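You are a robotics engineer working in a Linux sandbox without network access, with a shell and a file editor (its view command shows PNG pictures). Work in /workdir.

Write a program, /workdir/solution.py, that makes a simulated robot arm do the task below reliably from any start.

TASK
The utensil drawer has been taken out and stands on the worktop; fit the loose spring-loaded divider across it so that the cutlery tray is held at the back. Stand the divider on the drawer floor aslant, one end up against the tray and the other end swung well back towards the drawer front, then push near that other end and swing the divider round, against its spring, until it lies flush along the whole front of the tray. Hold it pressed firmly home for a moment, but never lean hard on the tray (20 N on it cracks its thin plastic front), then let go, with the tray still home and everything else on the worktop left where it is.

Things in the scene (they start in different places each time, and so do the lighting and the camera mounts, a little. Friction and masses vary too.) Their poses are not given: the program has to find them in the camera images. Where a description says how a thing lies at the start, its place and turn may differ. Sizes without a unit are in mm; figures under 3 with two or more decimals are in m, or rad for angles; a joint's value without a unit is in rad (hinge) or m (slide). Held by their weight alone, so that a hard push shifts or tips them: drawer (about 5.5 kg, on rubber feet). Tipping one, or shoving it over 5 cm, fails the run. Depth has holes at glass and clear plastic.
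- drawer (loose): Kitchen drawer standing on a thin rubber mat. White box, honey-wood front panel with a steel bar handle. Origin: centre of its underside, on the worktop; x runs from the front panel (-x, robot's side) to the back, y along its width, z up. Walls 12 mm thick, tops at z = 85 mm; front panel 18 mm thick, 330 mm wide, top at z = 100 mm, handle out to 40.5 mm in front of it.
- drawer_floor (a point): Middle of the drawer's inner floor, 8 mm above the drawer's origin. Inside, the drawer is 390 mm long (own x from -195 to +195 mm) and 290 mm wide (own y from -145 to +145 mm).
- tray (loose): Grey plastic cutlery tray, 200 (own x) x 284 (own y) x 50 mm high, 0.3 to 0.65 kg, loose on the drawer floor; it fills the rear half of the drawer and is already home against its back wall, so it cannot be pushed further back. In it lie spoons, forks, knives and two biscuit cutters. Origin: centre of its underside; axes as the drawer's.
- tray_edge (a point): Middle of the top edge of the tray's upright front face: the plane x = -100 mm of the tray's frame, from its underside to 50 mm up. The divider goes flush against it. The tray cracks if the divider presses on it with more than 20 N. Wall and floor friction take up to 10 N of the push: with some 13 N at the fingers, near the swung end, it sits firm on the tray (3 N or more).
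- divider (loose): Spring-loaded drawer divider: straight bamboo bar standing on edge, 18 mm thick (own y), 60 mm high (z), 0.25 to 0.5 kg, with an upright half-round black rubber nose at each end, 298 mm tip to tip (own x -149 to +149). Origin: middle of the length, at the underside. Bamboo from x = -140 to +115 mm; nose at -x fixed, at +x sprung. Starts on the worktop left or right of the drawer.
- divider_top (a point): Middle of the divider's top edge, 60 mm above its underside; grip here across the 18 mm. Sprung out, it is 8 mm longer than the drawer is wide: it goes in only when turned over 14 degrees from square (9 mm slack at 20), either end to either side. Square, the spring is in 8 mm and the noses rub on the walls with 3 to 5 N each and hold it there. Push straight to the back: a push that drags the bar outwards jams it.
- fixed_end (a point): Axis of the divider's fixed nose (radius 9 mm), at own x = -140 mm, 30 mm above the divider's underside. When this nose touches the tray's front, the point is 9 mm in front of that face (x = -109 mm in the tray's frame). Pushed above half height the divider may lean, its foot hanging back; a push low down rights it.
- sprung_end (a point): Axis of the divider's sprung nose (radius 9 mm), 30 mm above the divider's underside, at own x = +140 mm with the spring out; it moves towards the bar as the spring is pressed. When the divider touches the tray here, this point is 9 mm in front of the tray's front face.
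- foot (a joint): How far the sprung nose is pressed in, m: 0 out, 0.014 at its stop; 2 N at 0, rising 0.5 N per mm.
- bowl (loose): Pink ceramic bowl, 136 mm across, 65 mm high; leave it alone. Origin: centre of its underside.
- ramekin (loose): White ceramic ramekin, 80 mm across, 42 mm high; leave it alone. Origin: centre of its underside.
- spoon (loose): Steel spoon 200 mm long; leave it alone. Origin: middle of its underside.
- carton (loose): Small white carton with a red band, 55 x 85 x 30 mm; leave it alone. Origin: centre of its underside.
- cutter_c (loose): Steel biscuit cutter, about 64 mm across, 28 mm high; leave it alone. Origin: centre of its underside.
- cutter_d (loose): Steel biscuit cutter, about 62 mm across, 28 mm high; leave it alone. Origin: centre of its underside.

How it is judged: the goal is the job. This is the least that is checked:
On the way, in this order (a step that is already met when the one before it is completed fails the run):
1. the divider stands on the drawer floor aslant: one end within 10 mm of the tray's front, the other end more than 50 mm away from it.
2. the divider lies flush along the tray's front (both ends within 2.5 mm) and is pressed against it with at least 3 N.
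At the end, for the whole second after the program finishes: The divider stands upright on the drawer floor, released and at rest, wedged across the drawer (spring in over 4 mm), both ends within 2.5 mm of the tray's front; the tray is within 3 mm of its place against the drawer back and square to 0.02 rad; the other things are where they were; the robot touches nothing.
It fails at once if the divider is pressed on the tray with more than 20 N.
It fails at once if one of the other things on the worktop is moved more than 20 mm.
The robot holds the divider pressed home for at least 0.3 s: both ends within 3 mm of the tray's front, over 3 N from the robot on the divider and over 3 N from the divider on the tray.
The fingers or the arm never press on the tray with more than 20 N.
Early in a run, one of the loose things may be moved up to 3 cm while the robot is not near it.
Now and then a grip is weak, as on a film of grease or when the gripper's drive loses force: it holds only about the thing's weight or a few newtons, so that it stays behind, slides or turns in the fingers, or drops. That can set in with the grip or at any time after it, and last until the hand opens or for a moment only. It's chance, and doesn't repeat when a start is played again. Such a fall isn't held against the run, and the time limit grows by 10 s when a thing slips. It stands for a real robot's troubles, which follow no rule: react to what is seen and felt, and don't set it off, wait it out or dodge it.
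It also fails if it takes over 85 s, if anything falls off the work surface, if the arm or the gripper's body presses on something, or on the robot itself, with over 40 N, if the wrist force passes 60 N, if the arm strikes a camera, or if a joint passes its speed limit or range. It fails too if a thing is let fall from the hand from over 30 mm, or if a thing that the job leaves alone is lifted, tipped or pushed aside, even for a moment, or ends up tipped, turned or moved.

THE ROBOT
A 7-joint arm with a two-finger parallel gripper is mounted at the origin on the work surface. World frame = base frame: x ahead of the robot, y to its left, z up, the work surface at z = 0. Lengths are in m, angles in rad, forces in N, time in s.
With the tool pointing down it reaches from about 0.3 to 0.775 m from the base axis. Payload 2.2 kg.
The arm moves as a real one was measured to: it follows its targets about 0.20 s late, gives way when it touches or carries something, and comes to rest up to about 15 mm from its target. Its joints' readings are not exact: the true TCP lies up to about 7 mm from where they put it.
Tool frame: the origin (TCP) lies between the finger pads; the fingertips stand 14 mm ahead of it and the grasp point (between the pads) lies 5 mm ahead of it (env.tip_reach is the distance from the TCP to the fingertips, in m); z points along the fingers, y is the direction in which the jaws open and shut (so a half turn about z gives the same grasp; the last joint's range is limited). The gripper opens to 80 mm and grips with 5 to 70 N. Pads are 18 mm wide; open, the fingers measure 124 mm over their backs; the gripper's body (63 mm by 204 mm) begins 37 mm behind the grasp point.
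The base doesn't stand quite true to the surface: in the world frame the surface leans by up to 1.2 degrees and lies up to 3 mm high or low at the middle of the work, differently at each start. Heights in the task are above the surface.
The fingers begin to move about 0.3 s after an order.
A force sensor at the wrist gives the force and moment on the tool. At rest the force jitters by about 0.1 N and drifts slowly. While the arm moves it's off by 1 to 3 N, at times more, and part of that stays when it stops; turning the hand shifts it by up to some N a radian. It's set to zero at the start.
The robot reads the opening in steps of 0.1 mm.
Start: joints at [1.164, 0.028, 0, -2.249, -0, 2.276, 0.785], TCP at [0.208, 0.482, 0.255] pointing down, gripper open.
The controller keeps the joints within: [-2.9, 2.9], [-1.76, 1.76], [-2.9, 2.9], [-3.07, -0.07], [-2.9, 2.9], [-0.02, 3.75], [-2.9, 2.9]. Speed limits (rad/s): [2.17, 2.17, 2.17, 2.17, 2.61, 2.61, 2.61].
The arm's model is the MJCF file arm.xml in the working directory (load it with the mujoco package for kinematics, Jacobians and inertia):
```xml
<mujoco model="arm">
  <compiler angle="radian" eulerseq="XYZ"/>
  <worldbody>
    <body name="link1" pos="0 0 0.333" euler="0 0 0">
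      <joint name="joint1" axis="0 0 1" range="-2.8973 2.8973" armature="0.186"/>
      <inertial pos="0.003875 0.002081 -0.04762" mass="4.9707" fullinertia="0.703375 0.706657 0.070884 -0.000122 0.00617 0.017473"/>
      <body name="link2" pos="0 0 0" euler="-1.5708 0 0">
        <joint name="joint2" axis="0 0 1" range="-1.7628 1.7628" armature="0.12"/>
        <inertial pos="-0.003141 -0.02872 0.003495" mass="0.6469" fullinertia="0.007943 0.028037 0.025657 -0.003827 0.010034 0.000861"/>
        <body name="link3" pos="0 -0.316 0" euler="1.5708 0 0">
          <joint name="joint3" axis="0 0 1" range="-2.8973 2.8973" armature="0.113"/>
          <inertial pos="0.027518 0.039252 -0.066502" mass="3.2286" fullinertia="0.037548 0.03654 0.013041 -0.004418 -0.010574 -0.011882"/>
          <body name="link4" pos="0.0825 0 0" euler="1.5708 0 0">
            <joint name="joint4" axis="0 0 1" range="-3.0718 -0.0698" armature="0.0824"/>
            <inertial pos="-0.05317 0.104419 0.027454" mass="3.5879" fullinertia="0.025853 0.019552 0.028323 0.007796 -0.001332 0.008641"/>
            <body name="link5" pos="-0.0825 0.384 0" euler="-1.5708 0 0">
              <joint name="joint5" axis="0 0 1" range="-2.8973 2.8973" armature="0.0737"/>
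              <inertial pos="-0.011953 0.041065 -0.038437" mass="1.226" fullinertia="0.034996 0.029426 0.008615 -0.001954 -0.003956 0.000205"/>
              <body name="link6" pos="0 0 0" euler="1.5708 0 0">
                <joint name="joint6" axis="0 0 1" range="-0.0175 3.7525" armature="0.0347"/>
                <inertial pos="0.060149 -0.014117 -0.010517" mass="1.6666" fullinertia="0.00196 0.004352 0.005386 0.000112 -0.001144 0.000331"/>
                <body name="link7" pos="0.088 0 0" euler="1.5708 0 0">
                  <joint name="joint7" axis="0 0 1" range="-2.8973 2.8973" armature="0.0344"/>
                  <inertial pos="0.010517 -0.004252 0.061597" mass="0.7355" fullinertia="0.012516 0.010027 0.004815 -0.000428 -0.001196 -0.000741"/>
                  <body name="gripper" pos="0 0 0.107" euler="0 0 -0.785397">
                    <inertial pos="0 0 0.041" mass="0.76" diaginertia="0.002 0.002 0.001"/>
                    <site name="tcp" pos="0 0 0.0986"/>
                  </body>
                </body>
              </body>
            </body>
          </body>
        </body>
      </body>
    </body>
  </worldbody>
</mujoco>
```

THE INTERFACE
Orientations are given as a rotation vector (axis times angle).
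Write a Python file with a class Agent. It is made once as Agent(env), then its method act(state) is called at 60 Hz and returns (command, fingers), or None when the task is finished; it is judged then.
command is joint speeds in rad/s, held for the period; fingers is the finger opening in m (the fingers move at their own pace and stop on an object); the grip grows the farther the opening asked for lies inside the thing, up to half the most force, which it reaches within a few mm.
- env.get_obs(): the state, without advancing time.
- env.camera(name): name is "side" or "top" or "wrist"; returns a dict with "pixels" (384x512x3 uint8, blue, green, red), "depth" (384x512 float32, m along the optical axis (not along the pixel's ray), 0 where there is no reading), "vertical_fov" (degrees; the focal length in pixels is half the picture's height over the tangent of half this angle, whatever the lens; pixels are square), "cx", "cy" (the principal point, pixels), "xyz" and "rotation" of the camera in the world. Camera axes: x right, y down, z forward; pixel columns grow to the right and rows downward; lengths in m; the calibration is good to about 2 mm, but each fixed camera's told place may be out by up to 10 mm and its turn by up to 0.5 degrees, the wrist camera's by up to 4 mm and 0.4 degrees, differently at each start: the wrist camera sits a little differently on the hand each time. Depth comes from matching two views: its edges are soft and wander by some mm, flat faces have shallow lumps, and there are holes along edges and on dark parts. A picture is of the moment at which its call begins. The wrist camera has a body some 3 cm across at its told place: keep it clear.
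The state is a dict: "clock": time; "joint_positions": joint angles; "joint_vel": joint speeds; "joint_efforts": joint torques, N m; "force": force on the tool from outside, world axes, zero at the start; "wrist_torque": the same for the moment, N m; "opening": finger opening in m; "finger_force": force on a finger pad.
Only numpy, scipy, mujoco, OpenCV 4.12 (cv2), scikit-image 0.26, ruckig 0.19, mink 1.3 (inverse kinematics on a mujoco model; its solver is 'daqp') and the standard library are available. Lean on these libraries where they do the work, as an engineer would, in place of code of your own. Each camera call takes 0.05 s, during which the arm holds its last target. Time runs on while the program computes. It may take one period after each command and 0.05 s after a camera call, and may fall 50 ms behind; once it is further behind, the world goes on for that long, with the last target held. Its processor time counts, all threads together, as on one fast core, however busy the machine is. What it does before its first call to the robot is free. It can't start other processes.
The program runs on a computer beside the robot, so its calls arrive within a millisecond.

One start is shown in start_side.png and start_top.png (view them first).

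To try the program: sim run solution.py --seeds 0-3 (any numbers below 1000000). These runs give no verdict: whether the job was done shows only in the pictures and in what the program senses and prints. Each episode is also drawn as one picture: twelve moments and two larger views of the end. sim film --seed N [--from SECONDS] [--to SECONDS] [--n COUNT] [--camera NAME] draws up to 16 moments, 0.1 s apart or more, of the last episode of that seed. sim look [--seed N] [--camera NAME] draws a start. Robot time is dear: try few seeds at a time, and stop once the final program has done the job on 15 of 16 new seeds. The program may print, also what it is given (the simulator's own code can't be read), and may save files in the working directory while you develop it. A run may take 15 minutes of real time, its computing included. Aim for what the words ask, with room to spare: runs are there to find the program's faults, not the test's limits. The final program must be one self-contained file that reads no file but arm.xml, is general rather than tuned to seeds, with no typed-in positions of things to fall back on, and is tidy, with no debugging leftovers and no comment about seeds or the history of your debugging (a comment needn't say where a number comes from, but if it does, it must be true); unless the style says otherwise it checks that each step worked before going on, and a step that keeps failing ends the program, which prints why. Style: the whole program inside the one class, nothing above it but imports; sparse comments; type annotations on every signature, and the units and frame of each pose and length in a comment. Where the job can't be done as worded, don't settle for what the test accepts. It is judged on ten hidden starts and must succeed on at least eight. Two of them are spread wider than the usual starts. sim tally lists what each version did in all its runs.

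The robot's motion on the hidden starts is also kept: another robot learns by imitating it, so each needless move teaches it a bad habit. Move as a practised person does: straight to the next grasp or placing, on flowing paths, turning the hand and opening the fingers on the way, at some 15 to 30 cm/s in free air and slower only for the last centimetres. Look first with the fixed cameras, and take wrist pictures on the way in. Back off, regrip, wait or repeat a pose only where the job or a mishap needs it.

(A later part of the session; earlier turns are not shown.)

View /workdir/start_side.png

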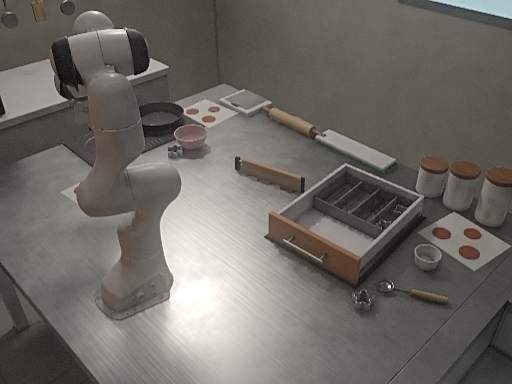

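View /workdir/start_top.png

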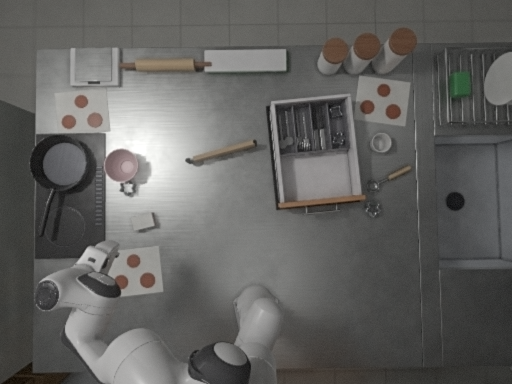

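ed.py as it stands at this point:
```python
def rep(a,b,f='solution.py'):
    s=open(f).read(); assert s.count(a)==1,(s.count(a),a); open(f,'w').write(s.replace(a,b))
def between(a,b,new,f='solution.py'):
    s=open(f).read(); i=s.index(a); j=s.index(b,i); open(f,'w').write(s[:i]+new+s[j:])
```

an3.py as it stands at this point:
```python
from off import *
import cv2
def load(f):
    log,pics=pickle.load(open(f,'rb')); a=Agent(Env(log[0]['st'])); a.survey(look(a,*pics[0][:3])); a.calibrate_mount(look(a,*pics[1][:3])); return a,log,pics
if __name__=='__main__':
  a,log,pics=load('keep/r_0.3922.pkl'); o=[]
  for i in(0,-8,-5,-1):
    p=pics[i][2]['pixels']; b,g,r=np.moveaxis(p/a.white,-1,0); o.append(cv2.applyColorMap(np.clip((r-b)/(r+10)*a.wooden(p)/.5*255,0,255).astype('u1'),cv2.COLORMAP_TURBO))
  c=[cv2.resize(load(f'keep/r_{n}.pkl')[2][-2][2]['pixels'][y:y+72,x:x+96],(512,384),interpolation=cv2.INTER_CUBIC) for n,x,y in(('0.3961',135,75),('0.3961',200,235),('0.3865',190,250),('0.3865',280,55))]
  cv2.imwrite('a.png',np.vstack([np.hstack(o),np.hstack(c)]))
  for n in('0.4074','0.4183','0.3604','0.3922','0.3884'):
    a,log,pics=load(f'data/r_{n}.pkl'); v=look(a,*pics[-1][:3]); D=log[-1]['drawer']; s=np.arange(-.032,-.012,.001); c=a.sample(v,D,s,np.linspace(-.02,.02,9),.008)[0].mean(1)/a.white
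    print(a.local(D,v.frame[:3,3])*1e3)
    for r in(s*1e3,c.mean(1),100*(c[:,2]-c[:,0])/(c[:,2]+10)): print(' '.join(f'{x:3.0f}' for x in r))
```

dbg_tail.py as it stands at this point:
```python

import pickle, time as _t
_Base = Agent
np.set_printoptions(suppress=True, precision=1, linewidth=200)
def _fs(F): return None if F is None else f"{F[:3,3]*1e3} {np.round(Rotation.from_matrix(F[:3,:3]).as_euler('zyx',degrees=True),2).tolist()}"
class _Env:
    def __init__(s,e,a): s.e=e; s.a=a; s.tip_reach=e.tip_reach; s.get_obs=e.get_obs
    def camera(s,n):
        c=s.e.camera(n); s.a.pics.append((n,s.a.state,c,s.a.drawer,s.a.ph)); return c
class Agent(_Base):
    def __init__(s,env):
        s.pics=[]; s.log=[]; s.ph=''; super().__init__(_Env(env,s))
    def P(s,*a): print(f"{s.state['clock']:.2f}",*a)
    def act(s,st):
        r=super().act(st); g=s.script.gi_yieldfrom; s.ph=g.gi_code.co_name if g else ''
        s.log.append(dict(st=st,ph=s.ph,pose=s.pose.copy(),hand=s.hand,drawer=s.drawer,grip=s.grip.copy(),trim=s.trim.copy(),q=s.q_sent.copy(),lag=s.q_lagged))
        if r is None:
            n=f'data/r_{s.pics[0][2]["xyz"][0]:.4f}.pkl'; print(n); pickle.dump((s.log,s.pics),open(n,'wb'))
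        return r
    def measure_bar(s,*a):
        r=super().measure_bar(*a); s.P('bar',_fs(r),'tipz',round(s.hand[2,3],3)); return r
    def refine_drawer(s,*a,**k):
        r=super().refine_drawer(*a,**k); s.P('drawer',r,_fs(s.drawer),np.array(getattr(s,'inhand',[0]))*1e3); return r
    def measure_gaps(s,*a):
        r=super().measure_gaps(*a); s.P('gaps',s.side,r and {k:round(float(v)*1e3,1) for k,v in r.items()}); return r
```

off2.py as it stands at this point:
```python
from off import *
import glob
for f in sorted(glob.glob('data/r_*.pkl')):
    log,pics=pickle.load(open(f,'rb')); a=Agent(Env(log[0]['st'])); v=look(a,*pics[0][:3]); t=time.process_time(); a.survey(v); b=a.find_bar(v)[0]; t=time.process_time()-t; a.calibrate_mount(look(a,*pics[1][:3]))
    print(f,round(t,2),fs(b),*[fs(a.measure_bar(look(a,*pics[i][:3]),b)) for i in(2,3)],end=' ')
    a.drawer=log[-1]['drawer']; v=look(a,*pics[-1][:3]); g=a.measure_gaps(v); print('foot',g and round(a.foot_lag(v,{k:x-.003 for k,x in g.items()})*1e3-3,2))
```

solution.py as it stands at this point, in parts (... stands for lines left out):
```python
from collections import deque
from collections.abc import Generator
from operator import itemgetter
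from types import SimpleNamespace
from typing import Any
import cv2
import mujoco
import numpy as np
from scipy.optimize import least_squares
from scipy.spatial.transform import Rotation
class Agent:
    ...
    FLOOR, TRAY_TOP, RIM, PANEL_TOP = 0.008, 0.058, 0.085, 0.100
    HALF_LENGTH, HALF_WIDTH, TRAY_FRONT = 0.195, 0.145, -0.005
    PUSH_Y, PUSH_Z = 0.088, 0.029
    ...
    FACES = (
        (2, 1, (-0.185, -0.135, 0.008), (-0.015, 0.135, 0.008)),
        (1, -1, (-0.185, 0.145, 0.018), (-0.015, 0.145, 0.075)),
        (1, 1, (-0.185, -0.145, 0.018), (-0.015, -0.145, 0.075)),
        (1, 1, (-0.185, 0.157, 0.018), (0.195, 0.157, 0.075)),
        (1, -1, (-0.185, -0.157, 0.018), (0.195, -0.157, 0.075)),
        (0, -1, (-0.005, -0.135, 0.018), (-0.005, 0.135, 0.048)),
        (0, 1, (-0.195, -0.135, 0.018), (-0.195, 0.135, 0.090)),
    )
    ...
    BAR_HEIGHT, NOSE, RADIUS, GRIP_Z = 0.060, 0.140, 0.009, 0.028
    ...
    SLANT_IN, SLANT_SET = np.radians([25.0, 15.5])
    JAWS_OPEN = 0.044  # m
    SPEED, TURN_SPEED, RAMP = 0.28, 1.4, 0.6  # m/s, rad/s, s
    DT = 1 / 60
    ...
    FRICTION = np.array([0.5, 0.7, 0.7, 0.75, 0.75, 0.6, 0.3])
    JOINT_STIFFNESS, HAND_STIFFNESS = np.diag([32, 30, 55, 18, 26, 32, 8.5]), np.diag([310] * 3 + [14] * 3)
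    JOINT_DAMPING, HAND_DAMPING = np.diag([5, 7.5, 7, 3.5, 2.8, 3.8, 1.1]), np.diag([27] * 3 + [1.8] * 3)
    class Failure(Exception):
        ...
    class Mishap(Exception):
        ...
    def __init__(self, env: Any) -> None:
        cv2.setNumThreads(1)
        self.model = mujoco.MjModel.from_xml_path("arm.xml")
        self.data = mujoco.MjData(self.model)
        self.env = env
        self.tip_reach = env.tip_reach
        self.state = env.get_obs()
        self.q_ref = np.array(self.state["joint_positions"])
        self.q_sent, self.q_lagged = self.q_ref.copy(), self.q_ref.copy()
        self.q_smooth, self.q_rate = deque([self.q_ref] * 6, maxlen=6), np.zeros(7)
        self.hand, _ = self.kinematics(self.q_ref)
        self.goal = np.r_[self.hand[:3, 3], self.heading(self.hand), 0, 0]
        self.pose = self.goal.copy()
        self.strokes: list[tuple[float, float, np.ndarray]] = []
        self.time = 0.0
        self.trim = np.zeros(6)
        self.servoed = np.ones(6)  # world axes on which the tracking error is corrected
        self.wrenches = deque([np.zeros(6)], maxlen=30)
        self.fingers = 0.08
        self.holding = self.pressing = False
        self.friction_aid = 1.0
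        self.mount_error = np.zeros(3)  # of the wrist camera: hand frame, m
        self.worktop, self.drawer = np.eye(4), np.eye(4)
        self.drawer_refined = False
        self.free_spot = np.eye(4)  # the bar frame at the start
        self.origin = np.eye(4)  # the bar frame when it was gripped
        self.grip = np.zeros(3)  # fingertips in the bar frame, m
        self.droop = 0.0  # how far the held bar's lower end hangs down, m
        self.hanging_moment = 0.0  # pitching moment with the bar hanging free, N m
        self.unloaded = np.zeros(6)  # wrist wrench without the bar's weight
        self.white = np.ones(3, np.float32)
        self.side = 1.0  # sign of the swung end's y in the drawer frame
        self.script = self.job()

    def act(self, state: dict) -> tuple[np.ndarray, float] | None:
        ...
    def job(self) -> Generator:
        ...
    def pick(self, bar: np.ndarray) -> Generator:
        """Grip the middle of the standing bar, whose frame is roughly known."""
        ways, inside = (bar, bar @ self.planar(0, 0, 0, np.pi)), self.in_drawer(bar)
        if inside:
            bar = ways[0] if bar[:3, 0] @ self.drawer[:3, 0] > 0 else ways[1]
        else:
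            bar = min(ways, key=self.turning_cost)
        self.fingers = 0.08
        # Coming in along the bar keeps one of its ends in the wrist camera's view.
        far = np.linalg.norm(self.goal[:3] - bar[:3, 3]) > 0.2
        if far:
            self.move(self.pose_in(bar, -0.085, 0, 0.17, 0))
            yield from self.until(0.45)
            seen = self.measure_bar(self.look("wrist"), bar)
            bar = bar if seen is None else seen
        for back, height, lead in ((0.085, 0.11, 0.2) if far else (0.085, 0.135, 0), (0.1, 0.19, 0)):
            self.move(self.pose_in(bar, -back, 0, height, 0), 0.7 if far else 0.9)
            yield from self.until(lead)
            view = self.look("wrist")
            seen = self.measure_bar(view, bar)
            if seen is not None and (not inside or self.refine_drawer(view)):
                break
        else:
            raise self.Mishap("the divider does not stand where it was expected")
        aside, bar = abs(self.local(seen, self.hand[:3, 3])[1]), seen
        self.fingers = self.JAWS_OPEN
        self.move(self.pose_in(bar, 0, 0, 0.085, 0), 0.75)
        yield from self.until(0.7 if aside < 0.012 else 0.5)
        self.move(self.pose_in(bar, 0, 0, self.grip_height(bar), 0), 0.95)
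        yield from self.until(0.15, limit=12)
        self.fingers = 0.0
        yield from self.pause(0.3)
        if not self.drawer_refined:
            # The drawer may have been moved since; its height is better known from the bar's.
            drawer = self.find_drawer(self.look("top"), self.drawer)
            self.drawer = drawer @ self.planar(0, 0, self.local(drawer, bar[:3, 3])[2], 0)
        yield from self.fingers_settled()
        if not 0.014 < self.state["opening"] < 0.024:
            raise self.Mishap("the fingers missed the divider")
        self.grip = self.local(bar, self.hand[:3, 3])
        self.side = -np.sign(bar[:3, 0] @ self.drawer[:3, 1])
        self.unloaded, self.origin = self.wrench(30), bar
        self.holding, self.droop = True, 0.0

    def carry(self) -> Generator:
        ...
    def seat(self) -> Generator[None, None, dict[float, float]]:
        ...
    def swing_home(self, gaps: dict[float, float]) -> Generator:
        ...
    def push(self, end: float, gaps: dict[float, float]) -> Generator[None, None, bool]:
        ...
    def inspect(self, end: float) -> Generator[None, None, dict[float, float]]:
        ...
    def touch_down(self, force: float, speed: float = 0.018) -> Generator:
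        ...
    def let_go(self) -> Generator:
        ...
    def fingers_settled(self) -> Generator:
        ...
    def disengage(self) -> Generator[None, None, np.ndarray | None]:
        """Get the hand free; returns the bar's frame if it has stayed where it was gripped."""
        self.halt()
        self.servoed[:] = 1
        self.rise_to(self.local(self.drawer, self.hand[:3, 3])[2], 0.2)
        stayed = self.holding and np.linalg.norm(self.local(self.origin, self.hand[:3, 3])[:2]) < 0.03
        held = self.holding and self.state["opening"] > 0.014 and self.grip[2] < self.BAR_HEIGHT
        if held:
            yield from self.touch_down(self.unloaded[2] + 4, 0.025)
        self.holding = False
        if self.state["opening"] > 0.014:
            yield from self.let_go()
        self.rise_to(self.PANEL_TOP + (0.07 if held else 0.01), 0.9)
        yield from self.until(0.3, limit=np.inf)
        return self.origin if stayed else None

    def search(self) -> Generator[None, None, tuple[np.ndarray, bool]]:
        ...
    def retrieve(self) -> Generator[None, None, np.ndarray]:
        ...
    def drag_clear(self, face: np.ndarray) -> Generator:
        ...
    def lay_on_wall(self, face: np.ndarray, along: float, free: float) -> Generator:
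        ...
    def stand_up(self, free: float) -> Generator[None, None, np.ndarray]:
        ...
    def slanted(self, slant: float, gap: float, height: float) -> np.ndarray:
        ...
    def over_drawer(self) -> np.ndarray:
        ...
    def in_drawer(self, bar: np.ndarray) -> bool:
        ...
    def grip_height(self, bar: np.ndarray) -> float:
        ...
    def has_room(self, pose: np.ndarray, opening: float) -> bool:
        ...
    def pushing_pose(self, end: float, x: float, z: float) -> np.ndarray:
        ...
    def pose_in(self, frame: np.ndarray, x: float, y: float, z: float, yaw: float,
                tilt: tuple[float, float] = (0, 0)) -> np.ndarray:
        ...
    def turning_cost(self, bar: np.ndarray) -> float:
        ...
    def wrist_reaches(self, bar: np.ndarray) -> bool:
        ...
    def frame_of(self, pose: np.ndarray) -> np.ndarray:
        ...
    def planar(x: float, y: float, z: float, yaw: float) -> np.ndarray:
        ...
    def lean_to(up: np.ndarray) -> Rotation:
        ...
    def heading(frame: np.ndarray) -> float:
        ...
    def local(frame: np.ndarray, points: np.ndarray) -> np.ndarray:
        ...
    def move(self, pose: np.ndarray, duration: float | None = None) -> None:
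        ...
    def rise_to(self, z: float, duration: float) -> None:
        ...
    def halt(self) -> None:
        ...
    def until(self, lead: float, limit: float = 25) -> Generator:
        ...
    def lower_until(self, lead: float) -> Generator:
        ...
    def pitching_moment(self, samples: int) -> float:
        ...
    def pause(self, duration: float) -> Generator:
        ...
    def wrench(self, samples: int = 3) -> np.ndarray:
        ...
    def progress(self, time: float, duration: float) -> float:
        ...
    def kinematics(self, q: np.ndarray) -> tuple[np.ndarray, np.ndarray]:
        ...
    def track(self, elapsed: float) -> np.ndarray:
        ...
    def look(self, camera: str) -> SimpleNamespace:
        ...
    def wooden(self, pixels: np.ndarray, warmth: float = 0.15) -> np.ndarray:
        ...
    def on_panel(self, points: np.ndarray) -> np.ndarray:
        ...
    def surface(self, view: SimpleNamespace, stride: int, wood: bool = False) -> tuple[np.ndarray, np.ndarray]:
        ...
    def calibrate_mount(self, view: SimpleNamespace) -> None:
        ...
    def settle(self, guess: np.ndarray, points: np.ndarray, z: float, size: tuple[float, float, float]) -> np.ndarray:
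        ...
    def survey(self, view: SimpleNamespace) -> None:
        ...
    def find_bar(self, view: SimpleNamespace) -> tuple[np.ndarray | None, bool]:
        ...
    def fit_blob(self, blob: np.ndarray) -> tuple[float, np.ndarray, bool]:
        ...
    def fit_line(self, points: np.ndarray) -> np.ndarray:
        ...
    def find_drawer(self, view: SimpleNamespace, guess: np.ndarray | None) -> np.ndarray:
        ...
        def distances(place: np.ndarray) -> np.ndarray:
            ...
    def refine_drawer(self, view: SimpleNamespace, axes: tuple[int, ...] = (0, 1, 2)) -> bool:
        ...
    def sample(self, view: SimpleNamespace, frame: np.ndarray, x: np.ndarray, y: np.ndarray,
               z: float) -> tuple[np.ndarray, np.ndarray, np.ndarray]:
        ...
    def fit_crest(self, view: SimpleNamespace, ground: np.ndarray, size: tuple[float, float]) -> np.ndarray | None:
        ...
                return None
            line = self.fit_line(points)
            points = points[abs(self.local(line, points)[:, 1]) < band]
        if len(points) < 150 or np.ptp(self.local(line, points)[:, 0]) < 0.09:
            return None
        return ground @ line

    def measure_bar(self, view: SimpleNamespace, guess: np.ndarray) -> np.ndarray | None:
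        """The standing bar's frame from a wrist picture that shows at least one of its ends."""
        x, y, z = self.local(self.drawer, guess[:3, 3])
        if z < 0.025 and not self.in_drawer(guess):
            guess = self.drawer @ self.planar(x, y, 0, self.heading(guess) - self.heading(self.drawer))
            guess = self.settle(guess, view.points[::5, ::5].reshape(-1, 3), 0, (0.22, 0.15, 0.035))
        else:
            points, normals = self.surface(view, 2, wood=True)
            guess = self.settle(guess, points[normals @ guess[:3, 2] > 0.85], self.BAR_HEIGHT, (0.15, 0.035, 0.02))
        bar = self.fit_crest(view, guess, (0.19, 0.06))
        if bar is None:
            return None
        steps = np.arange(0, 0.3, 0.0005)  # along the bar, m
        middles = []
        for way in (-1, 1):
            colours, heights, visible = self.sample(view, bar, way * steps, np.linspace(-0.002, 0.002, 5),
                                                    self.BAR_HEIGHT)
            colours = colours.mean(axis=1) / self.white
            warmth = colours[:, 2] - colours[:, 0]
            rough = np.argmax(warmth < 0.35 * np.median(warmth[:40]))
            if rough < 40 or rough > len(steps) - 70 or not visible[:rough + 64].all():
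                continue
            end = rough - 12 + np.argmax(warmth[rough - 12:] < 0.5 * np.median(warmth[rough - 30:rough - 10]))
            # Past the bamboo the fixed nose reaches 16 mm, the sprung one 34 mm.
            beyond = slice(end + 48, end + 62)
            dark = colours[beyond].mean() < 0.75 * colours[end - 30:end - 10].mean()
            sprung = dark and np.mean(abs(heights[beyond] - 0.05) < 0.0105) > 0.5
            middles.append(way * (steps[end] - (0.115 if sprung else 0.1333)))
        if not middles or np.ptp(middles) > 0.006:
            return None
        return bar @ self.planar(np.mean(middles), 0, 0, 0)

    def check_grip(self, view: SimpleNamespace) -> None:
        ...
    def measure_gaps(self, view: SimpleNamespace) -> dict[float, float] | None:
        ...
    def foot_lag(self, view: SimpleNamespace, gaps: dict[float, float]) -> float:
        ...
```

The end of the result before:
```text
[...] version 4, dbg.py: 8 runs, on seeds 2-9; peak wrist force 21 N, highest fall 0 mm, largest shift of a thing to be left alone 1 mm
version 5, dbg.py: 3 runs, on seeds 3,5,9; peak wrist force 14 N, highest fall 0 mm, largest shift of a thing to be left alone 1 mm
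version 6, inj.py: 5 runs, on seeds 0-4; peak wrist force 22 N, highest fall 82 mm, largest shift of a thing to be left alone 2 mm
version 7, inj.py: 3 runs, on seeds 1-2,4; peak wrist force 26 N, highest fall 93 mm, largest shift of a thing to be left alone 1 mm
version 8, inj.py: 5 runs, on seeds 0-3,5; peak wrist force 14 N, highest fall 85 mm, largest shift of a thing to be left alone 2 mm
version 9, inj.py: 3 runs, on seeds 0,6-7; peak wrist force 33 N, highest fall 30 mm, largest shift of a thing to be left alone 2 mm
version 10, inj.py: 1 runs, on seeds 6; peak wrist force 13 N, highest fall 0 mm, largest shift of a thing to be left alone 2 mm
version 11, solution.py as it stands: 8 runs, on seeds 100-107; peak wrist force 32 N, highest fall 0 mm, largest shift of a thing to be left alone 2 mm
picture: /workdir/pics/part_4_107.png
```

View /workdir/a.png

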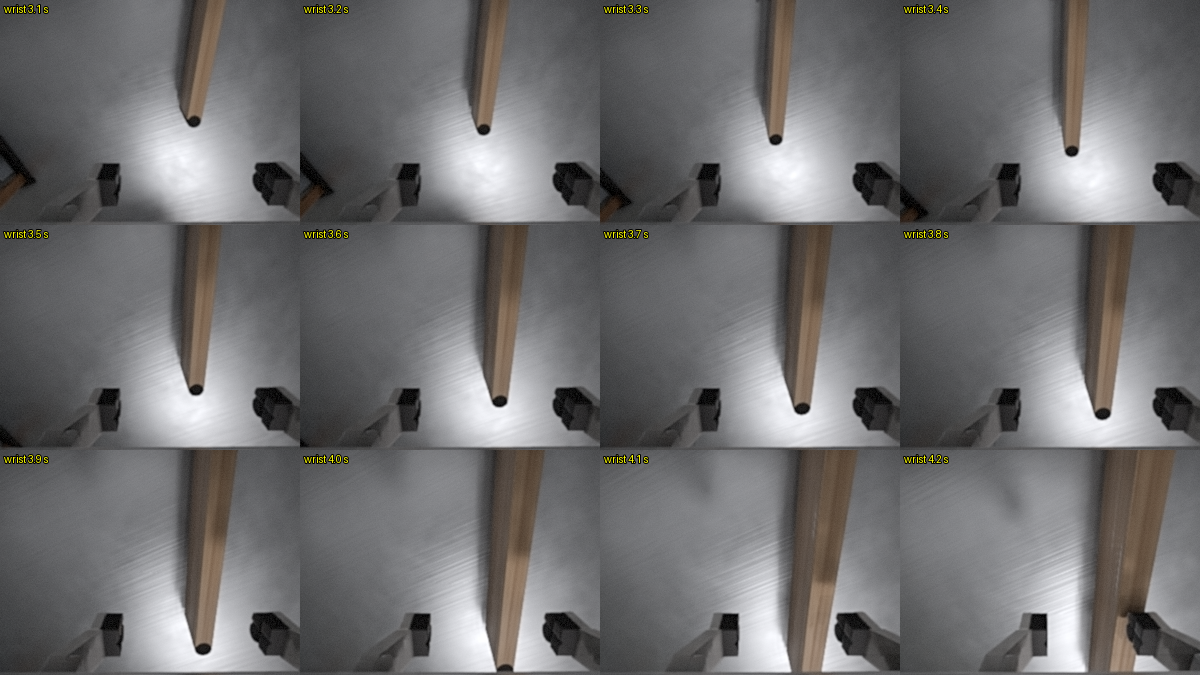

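```bash
cd /workdir; python - <<'E'
from ed import *
rep('''            seen = self.measure_bar(self.look("wrist"), bar)
            bar = bar if seen is None else seen
        for back''','''        for back''')
rep("(0.085, 0.11, 0.2) if far","(0.085, 0.11, 0.3) if far")
between("        aside, bar =","        if not self.drawer_refined",'''        self.move(self.pose_in(seen, 0, 0, 0.085, 0), 0.95)
        yield from self.until(0.58)
        closer = self.measure_bar(self.look("wrist"), seen)
        self.origin = bar = seen if closer is None else closer
        # Wide jaws pass round the bar even if it is moved at the last moment.
        grasp = self.pose_in(bar, 0, 0, self.grip_height(bar), 0)
        wide = self.has_room(grasp, 0.08)
        self.fingers = 0.08 if wide else self.JAWS_OPEN
        self.move(grasp, 0.95)
        yield from self.until(0.35, limit=12)
        crest = self.fit_crest(self.look("wrist"), bar, (0.19, 0.06))
        if crest is not None and abs(self.local(bar, crest[:3, 3])[1]) > 0.004:
            raise self.Mishap("the divider has been moved")
        yield from self.until(0.3 if wide else 0.1, limit=12)
        self.fingers = 0.0
        yield from self.until(0, limit=12)
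        yield from self.pause(0.25)
''')
rep("stayed = self.holding and np.linalg.norm(self.local(self.origin, self.hand[:3, 3])[:2]) < 0.03","stayed = np.linalg.norm(self.local(self.origin, self.hand[:3, 3])[:2]) < 0.04")
rep("if it has stayed where it was gripped","if the hand has not left the place where it stood")
rep("# the bar frame when it was gripped","# the bar frame at the latest grasp")
open('dbg_tail.py','a').write('''    def fit_crest(s,v,g,size):
        r=super().fit_crest(v,g,size)
        if g is s.origin: s.P('last check',r is not None and s.local(g,r[:3,3])*1e3,'hand',s.local(g,s.hand[:3,3])*1e3)
        return r
''')
rep("round(s.hand[2,3],3)","r is not None and s.local(r,s.hand[:3,3])*1e3",'dbg_tail.py')
E
cat > tray.py <<'E'
from an3 import *
import glob
for f in sorted(glob.glob('data/r_*.pkl')):
    a,log,pics=load(f); o=[]
    k=[i for i,p in enumerate(pics) if p[4]=='carry'][-1]
    for i,D in((k-1,pics[k+1][3]),(k,pics[k+1][3]),(-1,log[-1]['drawer'])):
        P=a.local(D,look(a,*pics[i][:3]).points.reshape(-1,3)); P=P[(P[:,0]>.005)&(P[:,0]<.06)&(abs(P[:,2]-.052)<.007)&(abs(P[:,1])<.11)]
        o.append(np.array([np.median(q)*1e3 if len(q:=P[abs(P[:,1]-c)<.02,1])>40 else np.nan for c in(-.07,0,.07)]))
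    print(f,*o)
E
cat solution.py dbg_tail.py > dbg.py; sim run dbg.py --seeds 107,108,109 | grep -v "drawer [TF]"; python tray.py
```

```text
seed 107: ran (20.67 s, 0.05 s of it while the program computed)
  peaks (forces smoothed over 0.04 s; joint_speed as a share of its limit): {'wrist_N': 14.06, 'joint_speed': 0.68}
  printed:
    3.33 bar [ 534.8 -244.     5.4] [-22.76, -0.76, -0.78] tipz [-104.     2.9  150.5]
    3.77 bar [ 522.2 -267.4    5.3] [-22.82, -0.76, -0.81] tipz [-88.7  20.9 106.4]
    4.43 last check [34.9 -1.5 -0. ] hand [-2.9 14.4 62.2]
    11.92 gaps 1.0 {-1.0: 0.8, 1.0: 75.5}
    19.32 gaps 1.0 {-1.0: 0.1, 1.0: -0.1}
    The divider is home: the wider gap is 0.1 mm.
    data/r_0.3878.pkl
seed 108: ran (21.17 s)
  peaks (forces smoothed over 0.04 s; joint_speed as a share of its limit): {'wrist_N': 12.65, 'joint_speed': 0.69}
  printed:
    4.12 bar [ 525.7 -345.9    2.6] [74.52, -1.6, -0.44] tipz [-76.4 -12.2 149.8]
    4.55 bar None tipz False
    5.22 last check [36.  1. -0.] hand [-5.1  0.8 62.2]
    12.32 gaps -1.0 {-1.0: 74.0, 1.0: 2.5}
    19.82 gaps -1.0 {-1.0: 0.4, 1.0: 0.5}
    The divider is home: the wider gap is 0.7 mm.
    data/r_0.3870.pkl
seed 109: ran (19.72 s, 0.05 s of it while the program computed)
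  peaks (forces smoothed over 0.04 s; joint_speed as a share of its limit): {'wrist_N': 14.04, 'joint_speed': 0.8}
  printed:
    2.65 bar [534.4 161.7   2.4] [96.33, -1.73, -1.07] tipz [-100.7   14.3  157.9]
    3.08 bar [533.5 162.1   2.4] [96.27, -1.73, -1.0] tipz [-100.8    9.1  114.3]
    3.75 last check [33.1  0.7  0. ] hand [-5.3 -0.7 61.6]
    10.80 gaps -1.0 {-1.0: 74.5, 1.0: 1.8}
    18.37 gaps -1.0 {-1.0: -0.6, 1.0: -0.1}
    The divider is home: the wider gap is 0.0 mm.
    data/r_0.3832.pkl
seed 107 drawn, picture: /workdir/pics/film_51_107.png
seed 108 drawn, picture: /workdir/pics/film_51_108.png
seed 109 drawn, picture: /workdir/pics/film_51_109.png
3 run
data/r_0.3604.pkl [ nan -1.4 67.9] [-70.8  -2.1  67.7] [-69.9  -0.1  68.8]
data/r_0.3790.pkl [ nan -0.6 68.3] [-69.4  -1.4  67.8] [-68.8   0.3  68.8]
data/r_0.3832.pkl [-67.    3.   72.2] [-67.3   2.5   nan] [-66.8   2.2  71.8]
data/r_0.3865.pkl [-69.1   0.   69.8] [-67.5   0.8  70.2] [-67.    2.4  70.8]
data/r_0.3870.pkl [-68.   1.  nan] [-67.4   2.2  70.3] [-67.7   0.8  70.2]
data/r_0.3878.pkl [-72.5  -3.2  66.8] [-70.8  -2.4  67. ] [-71.6  -2.   66.6]
data/r_0.3884.pkl [-67.    2.6  71.7] [-67.3   2.2   nan] [-67.    1.4  70.9]
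data/r_0.3922.pkl [-67.5   1.9   nan] [-66.8   2.8   nan] [-67.7   0.8  70.5]
data/r_0.3961.pkl [ nan  0.2 69.3] [-68.9  -0.2  69.4] [-68.7   0.7  69.5]
data/r_0.3988.pkl [-69.6  -0.7  69.1] [-68.    0.4  69.7] [-68.8   0.3  68.9]
data/r_0.4074.pkl [-67.7   2.3  71.5] [-67.9   1.5   nan] [-68.4   0.2  69.5]
data/r_0.4183.pkl [-72.7  -3.4  66.7] [-70.7  -2.2  67.4] [-70.7  -1.6  67.4]
data/r_0.4307.pkl [-72.3  -2.7  66. ] [-70.3  -0.9  67.8] [-69.4  -0.6  68.8]
```

```bash
cd /workdir; python - <<'E'
from ed import *
rep('''guess: np.ndarray) -> np.ndarray | None:
        """The standing bar's frame from a wrist picture that shows at least one of its ends."""''','''guess: np.ndarray, ends: dict[int, float]) -> np.ndarray | None:
        """The standing bar's frame from a wrist picture that shows at least one of its ends.

        ends keeps, by the sign of x, how far the bamboo shows from the middle (m) once that nose has been seen.
        """''')
between("            if rough < 40 or","        if not middles",'''            if rough < 40 or rough > len(steps) - 70 or not visible[:rough + 10].all():
                continue
            end = rough - 12 + np.argmax(warmth[rough - 12:] < 0.5 * np.median(warmth[rough - 30:rough - 10]))
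            if visible[:end + 62].all():
                # Past the bamboo the fixed nose reaches 16 mm, the sprung one 34 mm.
                beyond = slice(end + 48, end + 62)
                dark = colours[beyond].mean() < 0.75 * colours[end - 30:end - 10].mean()
                sprung = dark and np.mean(abs(heights[beyond] - 0.05) < 0.0105) > 0.5
                ends[way] = 0.115 if sprung else 0.1333
            if way in ends:
                middles.append(way * (steps[end] - ends[way]))
''')
rep("self.measure_bar(view, bar)","self.measure_bar(view, bar, ends)"); rep('"wrist"), seen)','"wrist"), seen, ends)')
rep("        for back, height","        ends: dict[int, float] = {}\n        for back, height")
E
python - <<'E'
from an3 import *
a,log,pics=load('data/r_0.3870.pkl'); b=a.find_bar(look(a,*pics[0][:3]))[0]; e={}
for i in(2,3): b=a.measure_bar(look(a,*pics[i][:3]),b,e); print(fs(b),e)
E
sim run solution.py --seeds 200-207 | grep -v -E "printed|drawn"
```

```text
[ 525.7 -345.9    2.6] [74.52, -1.6, -0.44] {-1: 0.1333}
[ 525.4 -345.2    2.4] [74.56, -1.62, -0.44] {-1: 0.1333}
seed 200: ran (19.62 s, 0.05 s of it while the program computed)
  peaks (forces smoothed over 0.04 s; joint_speed as a share of its limit): {'wrist_N': 13.46, 'joint_speed': 0.64}
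    The divider is home: the wider gap is 0.0 mm.
seed 201: ran (21.25 s, 0.05 s of it while the program computed)
  peaks (forces smoothed over 0.04 s; joint_speed as a share of its limit): {'wrist_N': 13.3, 'joint_speed': 0.69}
    The divider is home: the wider gap is 0.9 mm.
seed 202: ran (20.19 s, 0.06 s of it while the program computed)
  peaks (forces smoothed over 0.04 s; joint_speed as a share of its limit): {'wrist_N': 13.5, 'joint_speed': 0.69}
    The divider is home: the wider gap is 0.4 mm.
seed 203: ran (21.42 s, 0.05 s of it while the program computed)
  peaks (forces smoothed over 0.04 s; joint_speed as a share of its limit): {'wrist_N': 13.7, 'joint_speed': 0.69}
    The divider is home: the wider gap is 0.7 mm.
seed 204: ran (25.94 s, 0.07 s of it while the program computed)
  peaks (forces smoothed over 0.04 s; joint_speed as a share of its limit): {'wrist_N': 13.03, 'joint_speed': 0.7}
    Mishap: the divider slipped out of the fingers.
    The divider is home: the wider gap is 0.0 mm.
seed 205: ran (19.54 s, 0.06 s of it while the program computed)
  peaks (forces smoothed over 0.04 s; joint_speed as a share of its limit): {'wrist_N': 12.33, 'joint_speed': 0.69}
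    The divider is home: the wider gap is 0.3 mm.
seed 206: ran (20.75 s, 0.05 s of it while the program computed)
  peaks (forces smoothed over 0.04 s; joint_speed as a share of its limit): {'wrist_N': 14.66, 'joint_speed': 0.58}
    The divider is home: the wider gap is 0.0 mm.
seed 207: ran (20.81 s, 0.06 s of it while the program computed)
  peaks (forces smoothed over 0.04 s; joint_speed as a share of its limit): {'wrist_N': 12.38, 'joint_speed': 0.69}
    The divider is home: the wider gap is 0.5 mm.
8 run
```

```bash
cd /workdir; sim run solution.py --seeds 208-215 | grep -v -E "printed|drawn"; sim tally | tail -1; python - <<'E'
import cv2,glob,numpy as np
ims=[]
for s in range(200,216):
    im=cv2.resize(cv2.imread(glob.glob(f'pics/film_*_{s}.png')[0])[675:],(660,248),interpolation=cv2.INTER_AREA); cv2.putText(im,str(s),(5,240),0,.6,(0,255,0),2); ims.append(im)
ims+=[ims[0]*0]*2
cv2.imwrite('a.png',np.vstack([np.hstack(ims[i:i+3]) for i in range(0,18,3)]))
E
```

View /workdir/a.png

```text
seed 208: ran (20.57 s, 0.07 s of it while the program computed)
  peaks (forces smoothed over 0.04 s; joint_speed as a share of its limit): {'wrist_N': 13.22, 'joint_speed': 0.69}
    The divider is home: the wider gap is 1.2 mm.
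seed 209: ran (22.08 s, 0.07 s of it while the program computed)
  peaks (forces smoothed over 0.04 s; joint_speed as a share of its limit): {'wrist_N': 16.03, 'joint_speed': 0.69}
    Mishap: the divider has been moved.
    The divider is home: the wider gap is 0.0 mm.
seed 210: ran (19.6 s, 0.05 s of it while the program computed)
  peaks (forces smoothed over 0.04 s; joint_speed as a share of its limit): {'wrist_N': 13.05, 'joint_speed': 0.69}
    The divider is home: the wider gap is 0.0 mm.
seed 211: ran (19.93 s, 0.05 s of it while the program computed)
  peaks (forces smoothed over 0.04 s; joint_speed as a share of its limit): {'wrist_N': 13.0, 'joint_speed': 0.69}
    The divider is home: the wider gap is 0.4 mm.
seed 212: ran (19.74 s, 0.06 s of it while the program computed)
  peaks (forces smoothed over 0.04 s; joint_speed as a share of its limit): {'wrist_N': 13.5, 'joint_speed': 0.54}
    The divider is home: the wider gap is 0.8 mm.
seed 213: ran (21.31 s, 0.06 s of it while the program computed)
  peaks (forces smoothed over 0.04 s; joint_speed as a share of its limit): {'wrist_N': 16.49, 'joint_speed': 0.78}
    Mishap: the divider has been moved.
    The divider is home: the wider gap is 0.4 mm.
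seed 214: ran (20.07 s, 0.06 s of it while the program computed)
  peaks (forces smoothed over 0.04 s; joint_speed as a share of its limit): {'wrist_N': 14.06, 'joint_speed': 0.69}
    The divider is home: the wider gap is 0.6 mm.
seed 215: ran (20.69 s, 0.06 s of it while the program computed)
  peaks (forces smoothed over 0.04 s; joint_speed as a share of its limit): {'wrist_N': 14.71, 'joint_speed': 0.69}
    The divider is home: the wider gap is 0.9 mm.
8 run
version 13, solution.py as it stands: 16 runs, on seeds 200-215; peak wrist force 16 N, highest fall 0 mm, largest shift of a thing to be left alone 1 mm
```

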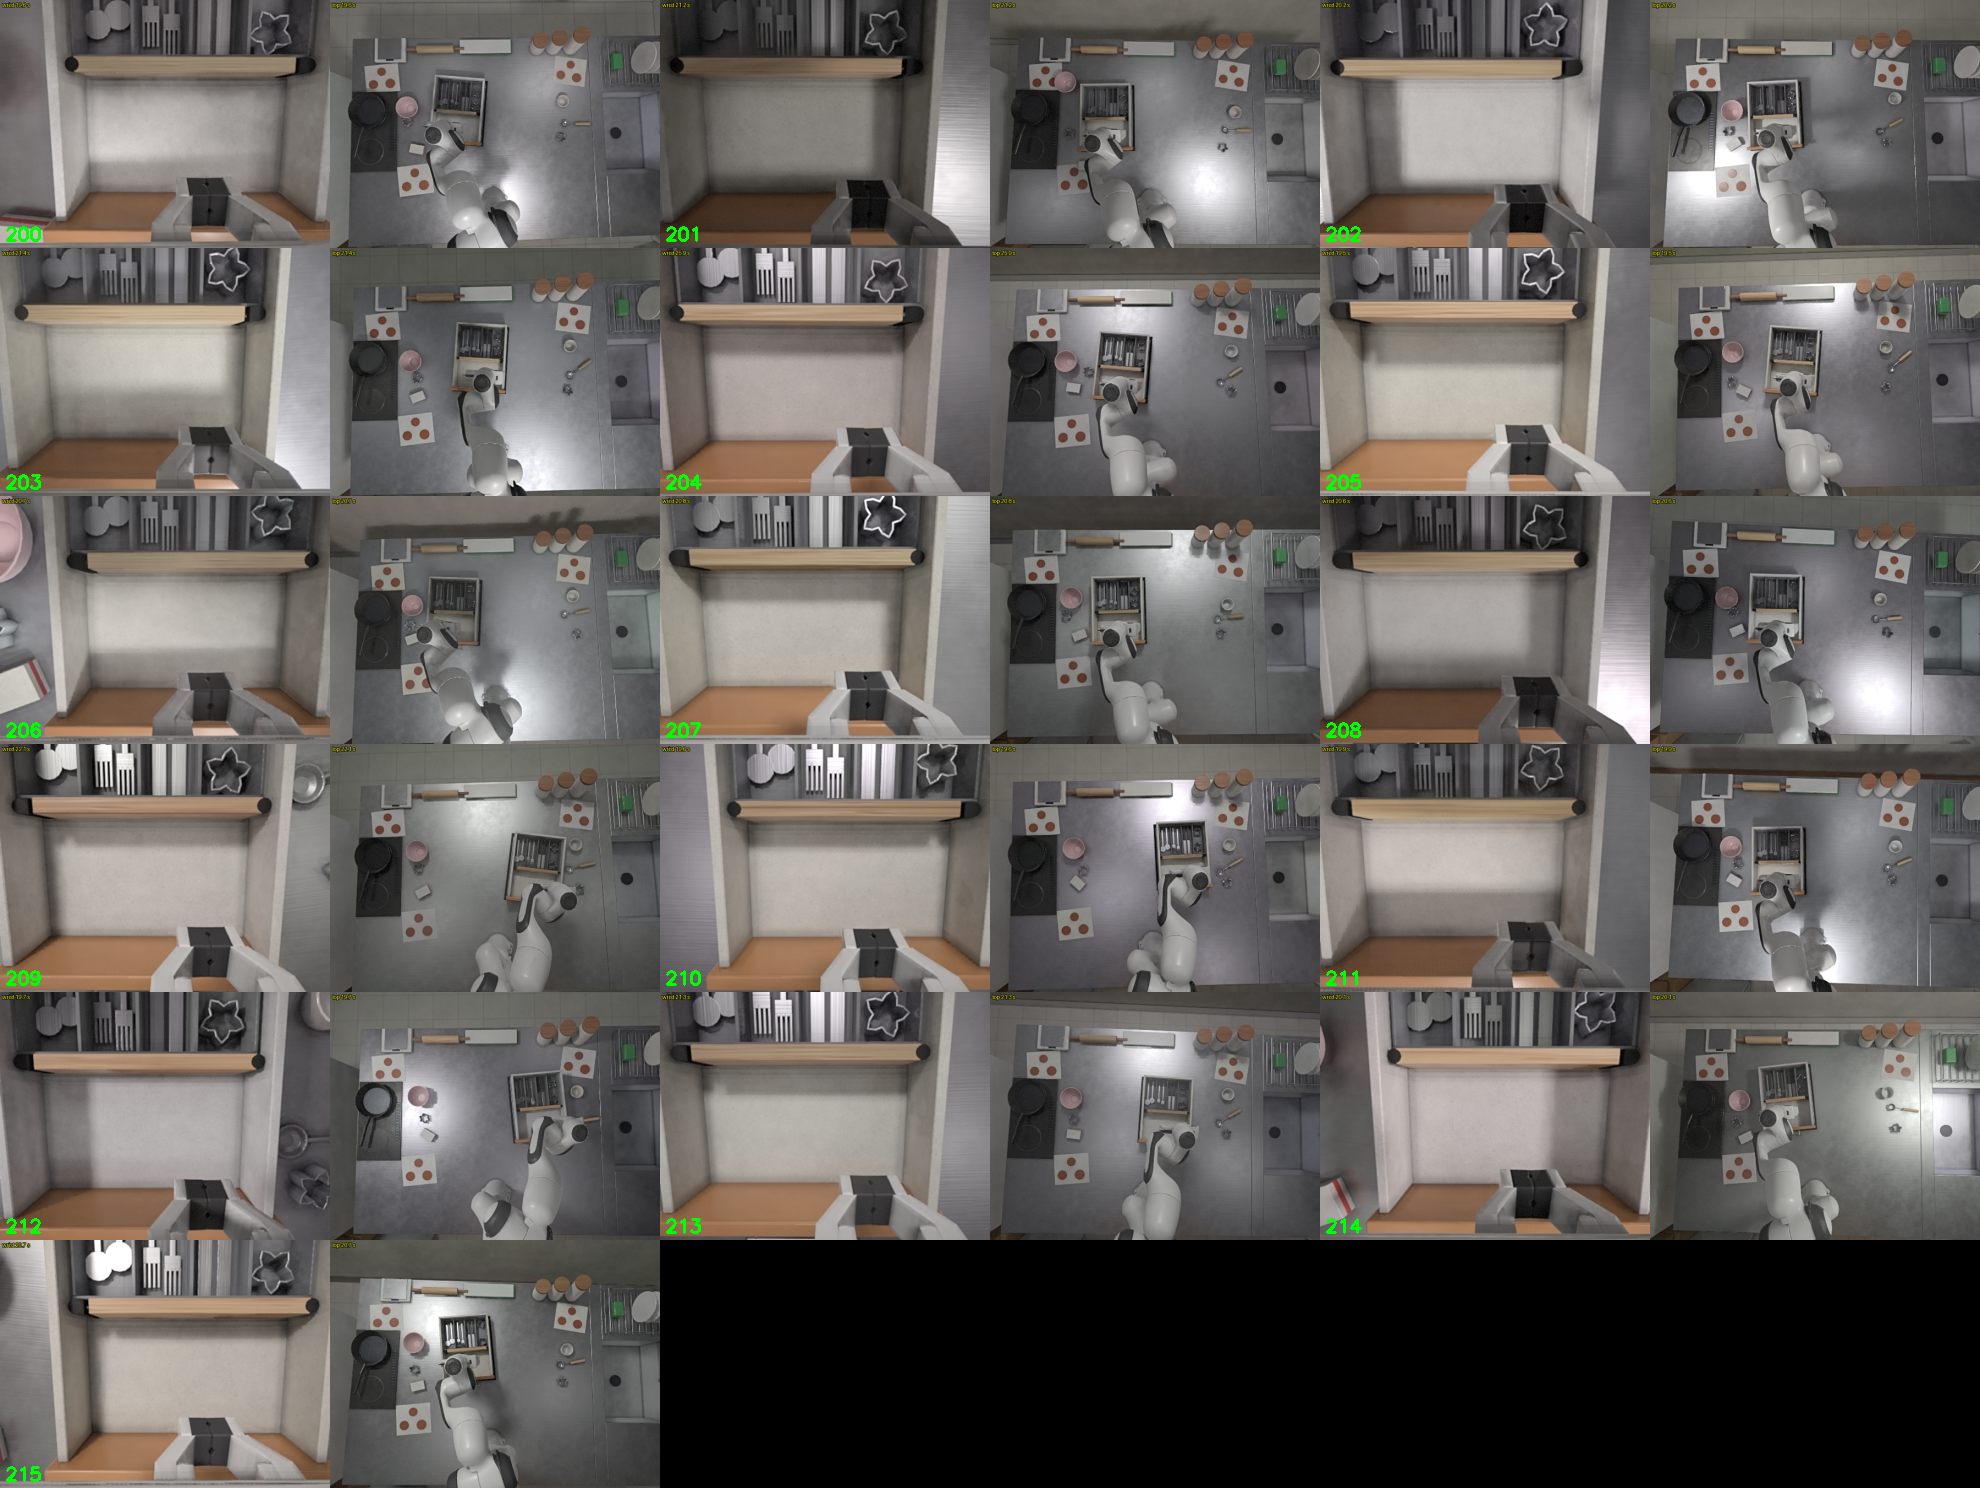

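```bash
cd /workdir; for s in 209 213; do sim film --seed $s --from 1.9 --to 3.4 --n 16 --camera wrist; done; python - <<'E'
import cv2,glob,numpy as np,ast
cv2.imwrite('pics/check.png',cv2.resize(np.hstack([cv2.imread(glob.glob(f'pics/part_*_{s}.png')[0]) for s in(209,213)]),None,fx=.8,fy=.8))
t=ast.parse(open('solution.py').read()); print({type(n).__name__ for n in t.body},[f.name for f in ast.walk(t) if isinstance(f,ast.FunctionDef) and (f.returns is None or any(a.annotation is None and a.arg!='self' for a in f.args.args))])
E
grep -n -i -E "seed|pickle|lambda|debug" solution.py; mkdir -p dev; for f in *.py a.png b.png data keep; do [ $f != solution.py ] && mv $f dev/; done; ls; sim tally | tail -1
```

View /workdir/pics/check.png

```text
picture: /workdir/pics/part_5_209.png
picture: /workdir/pics/part_6_213.png
{'ClassDef', 'Import', 'ImportFrom'} []
arm.xml
dev
pics
solution.py
start_side.png
start_top.png
version 13, solution.py as it stands: 16 runs, on seeds 200-215; peak wrist force 16 N, highest fall 0 mm, largest shift of a thing to be left alone 1 mm
```

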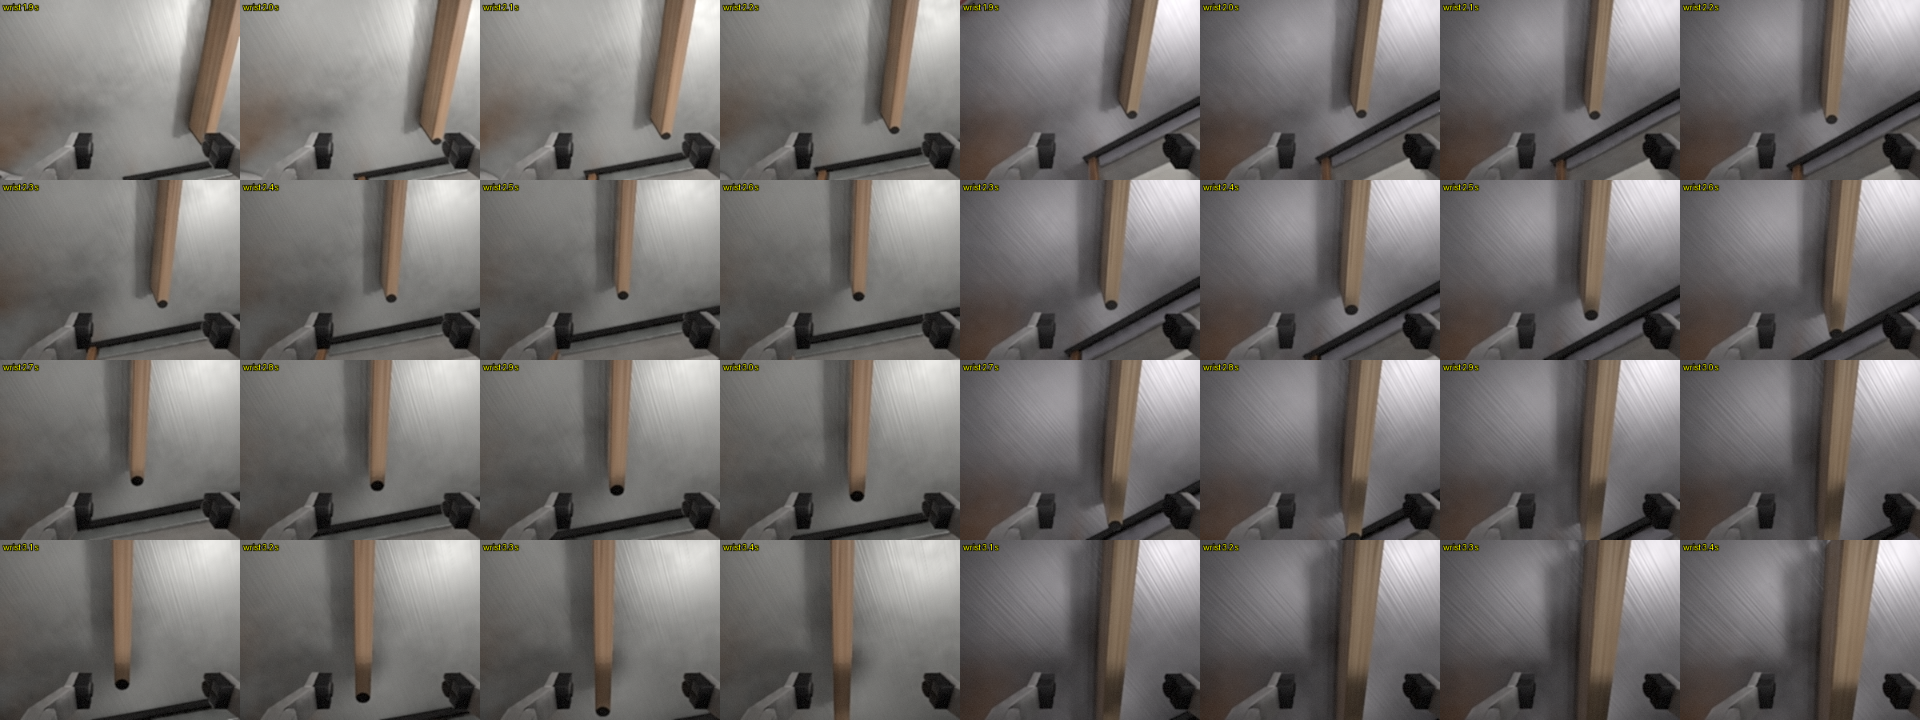

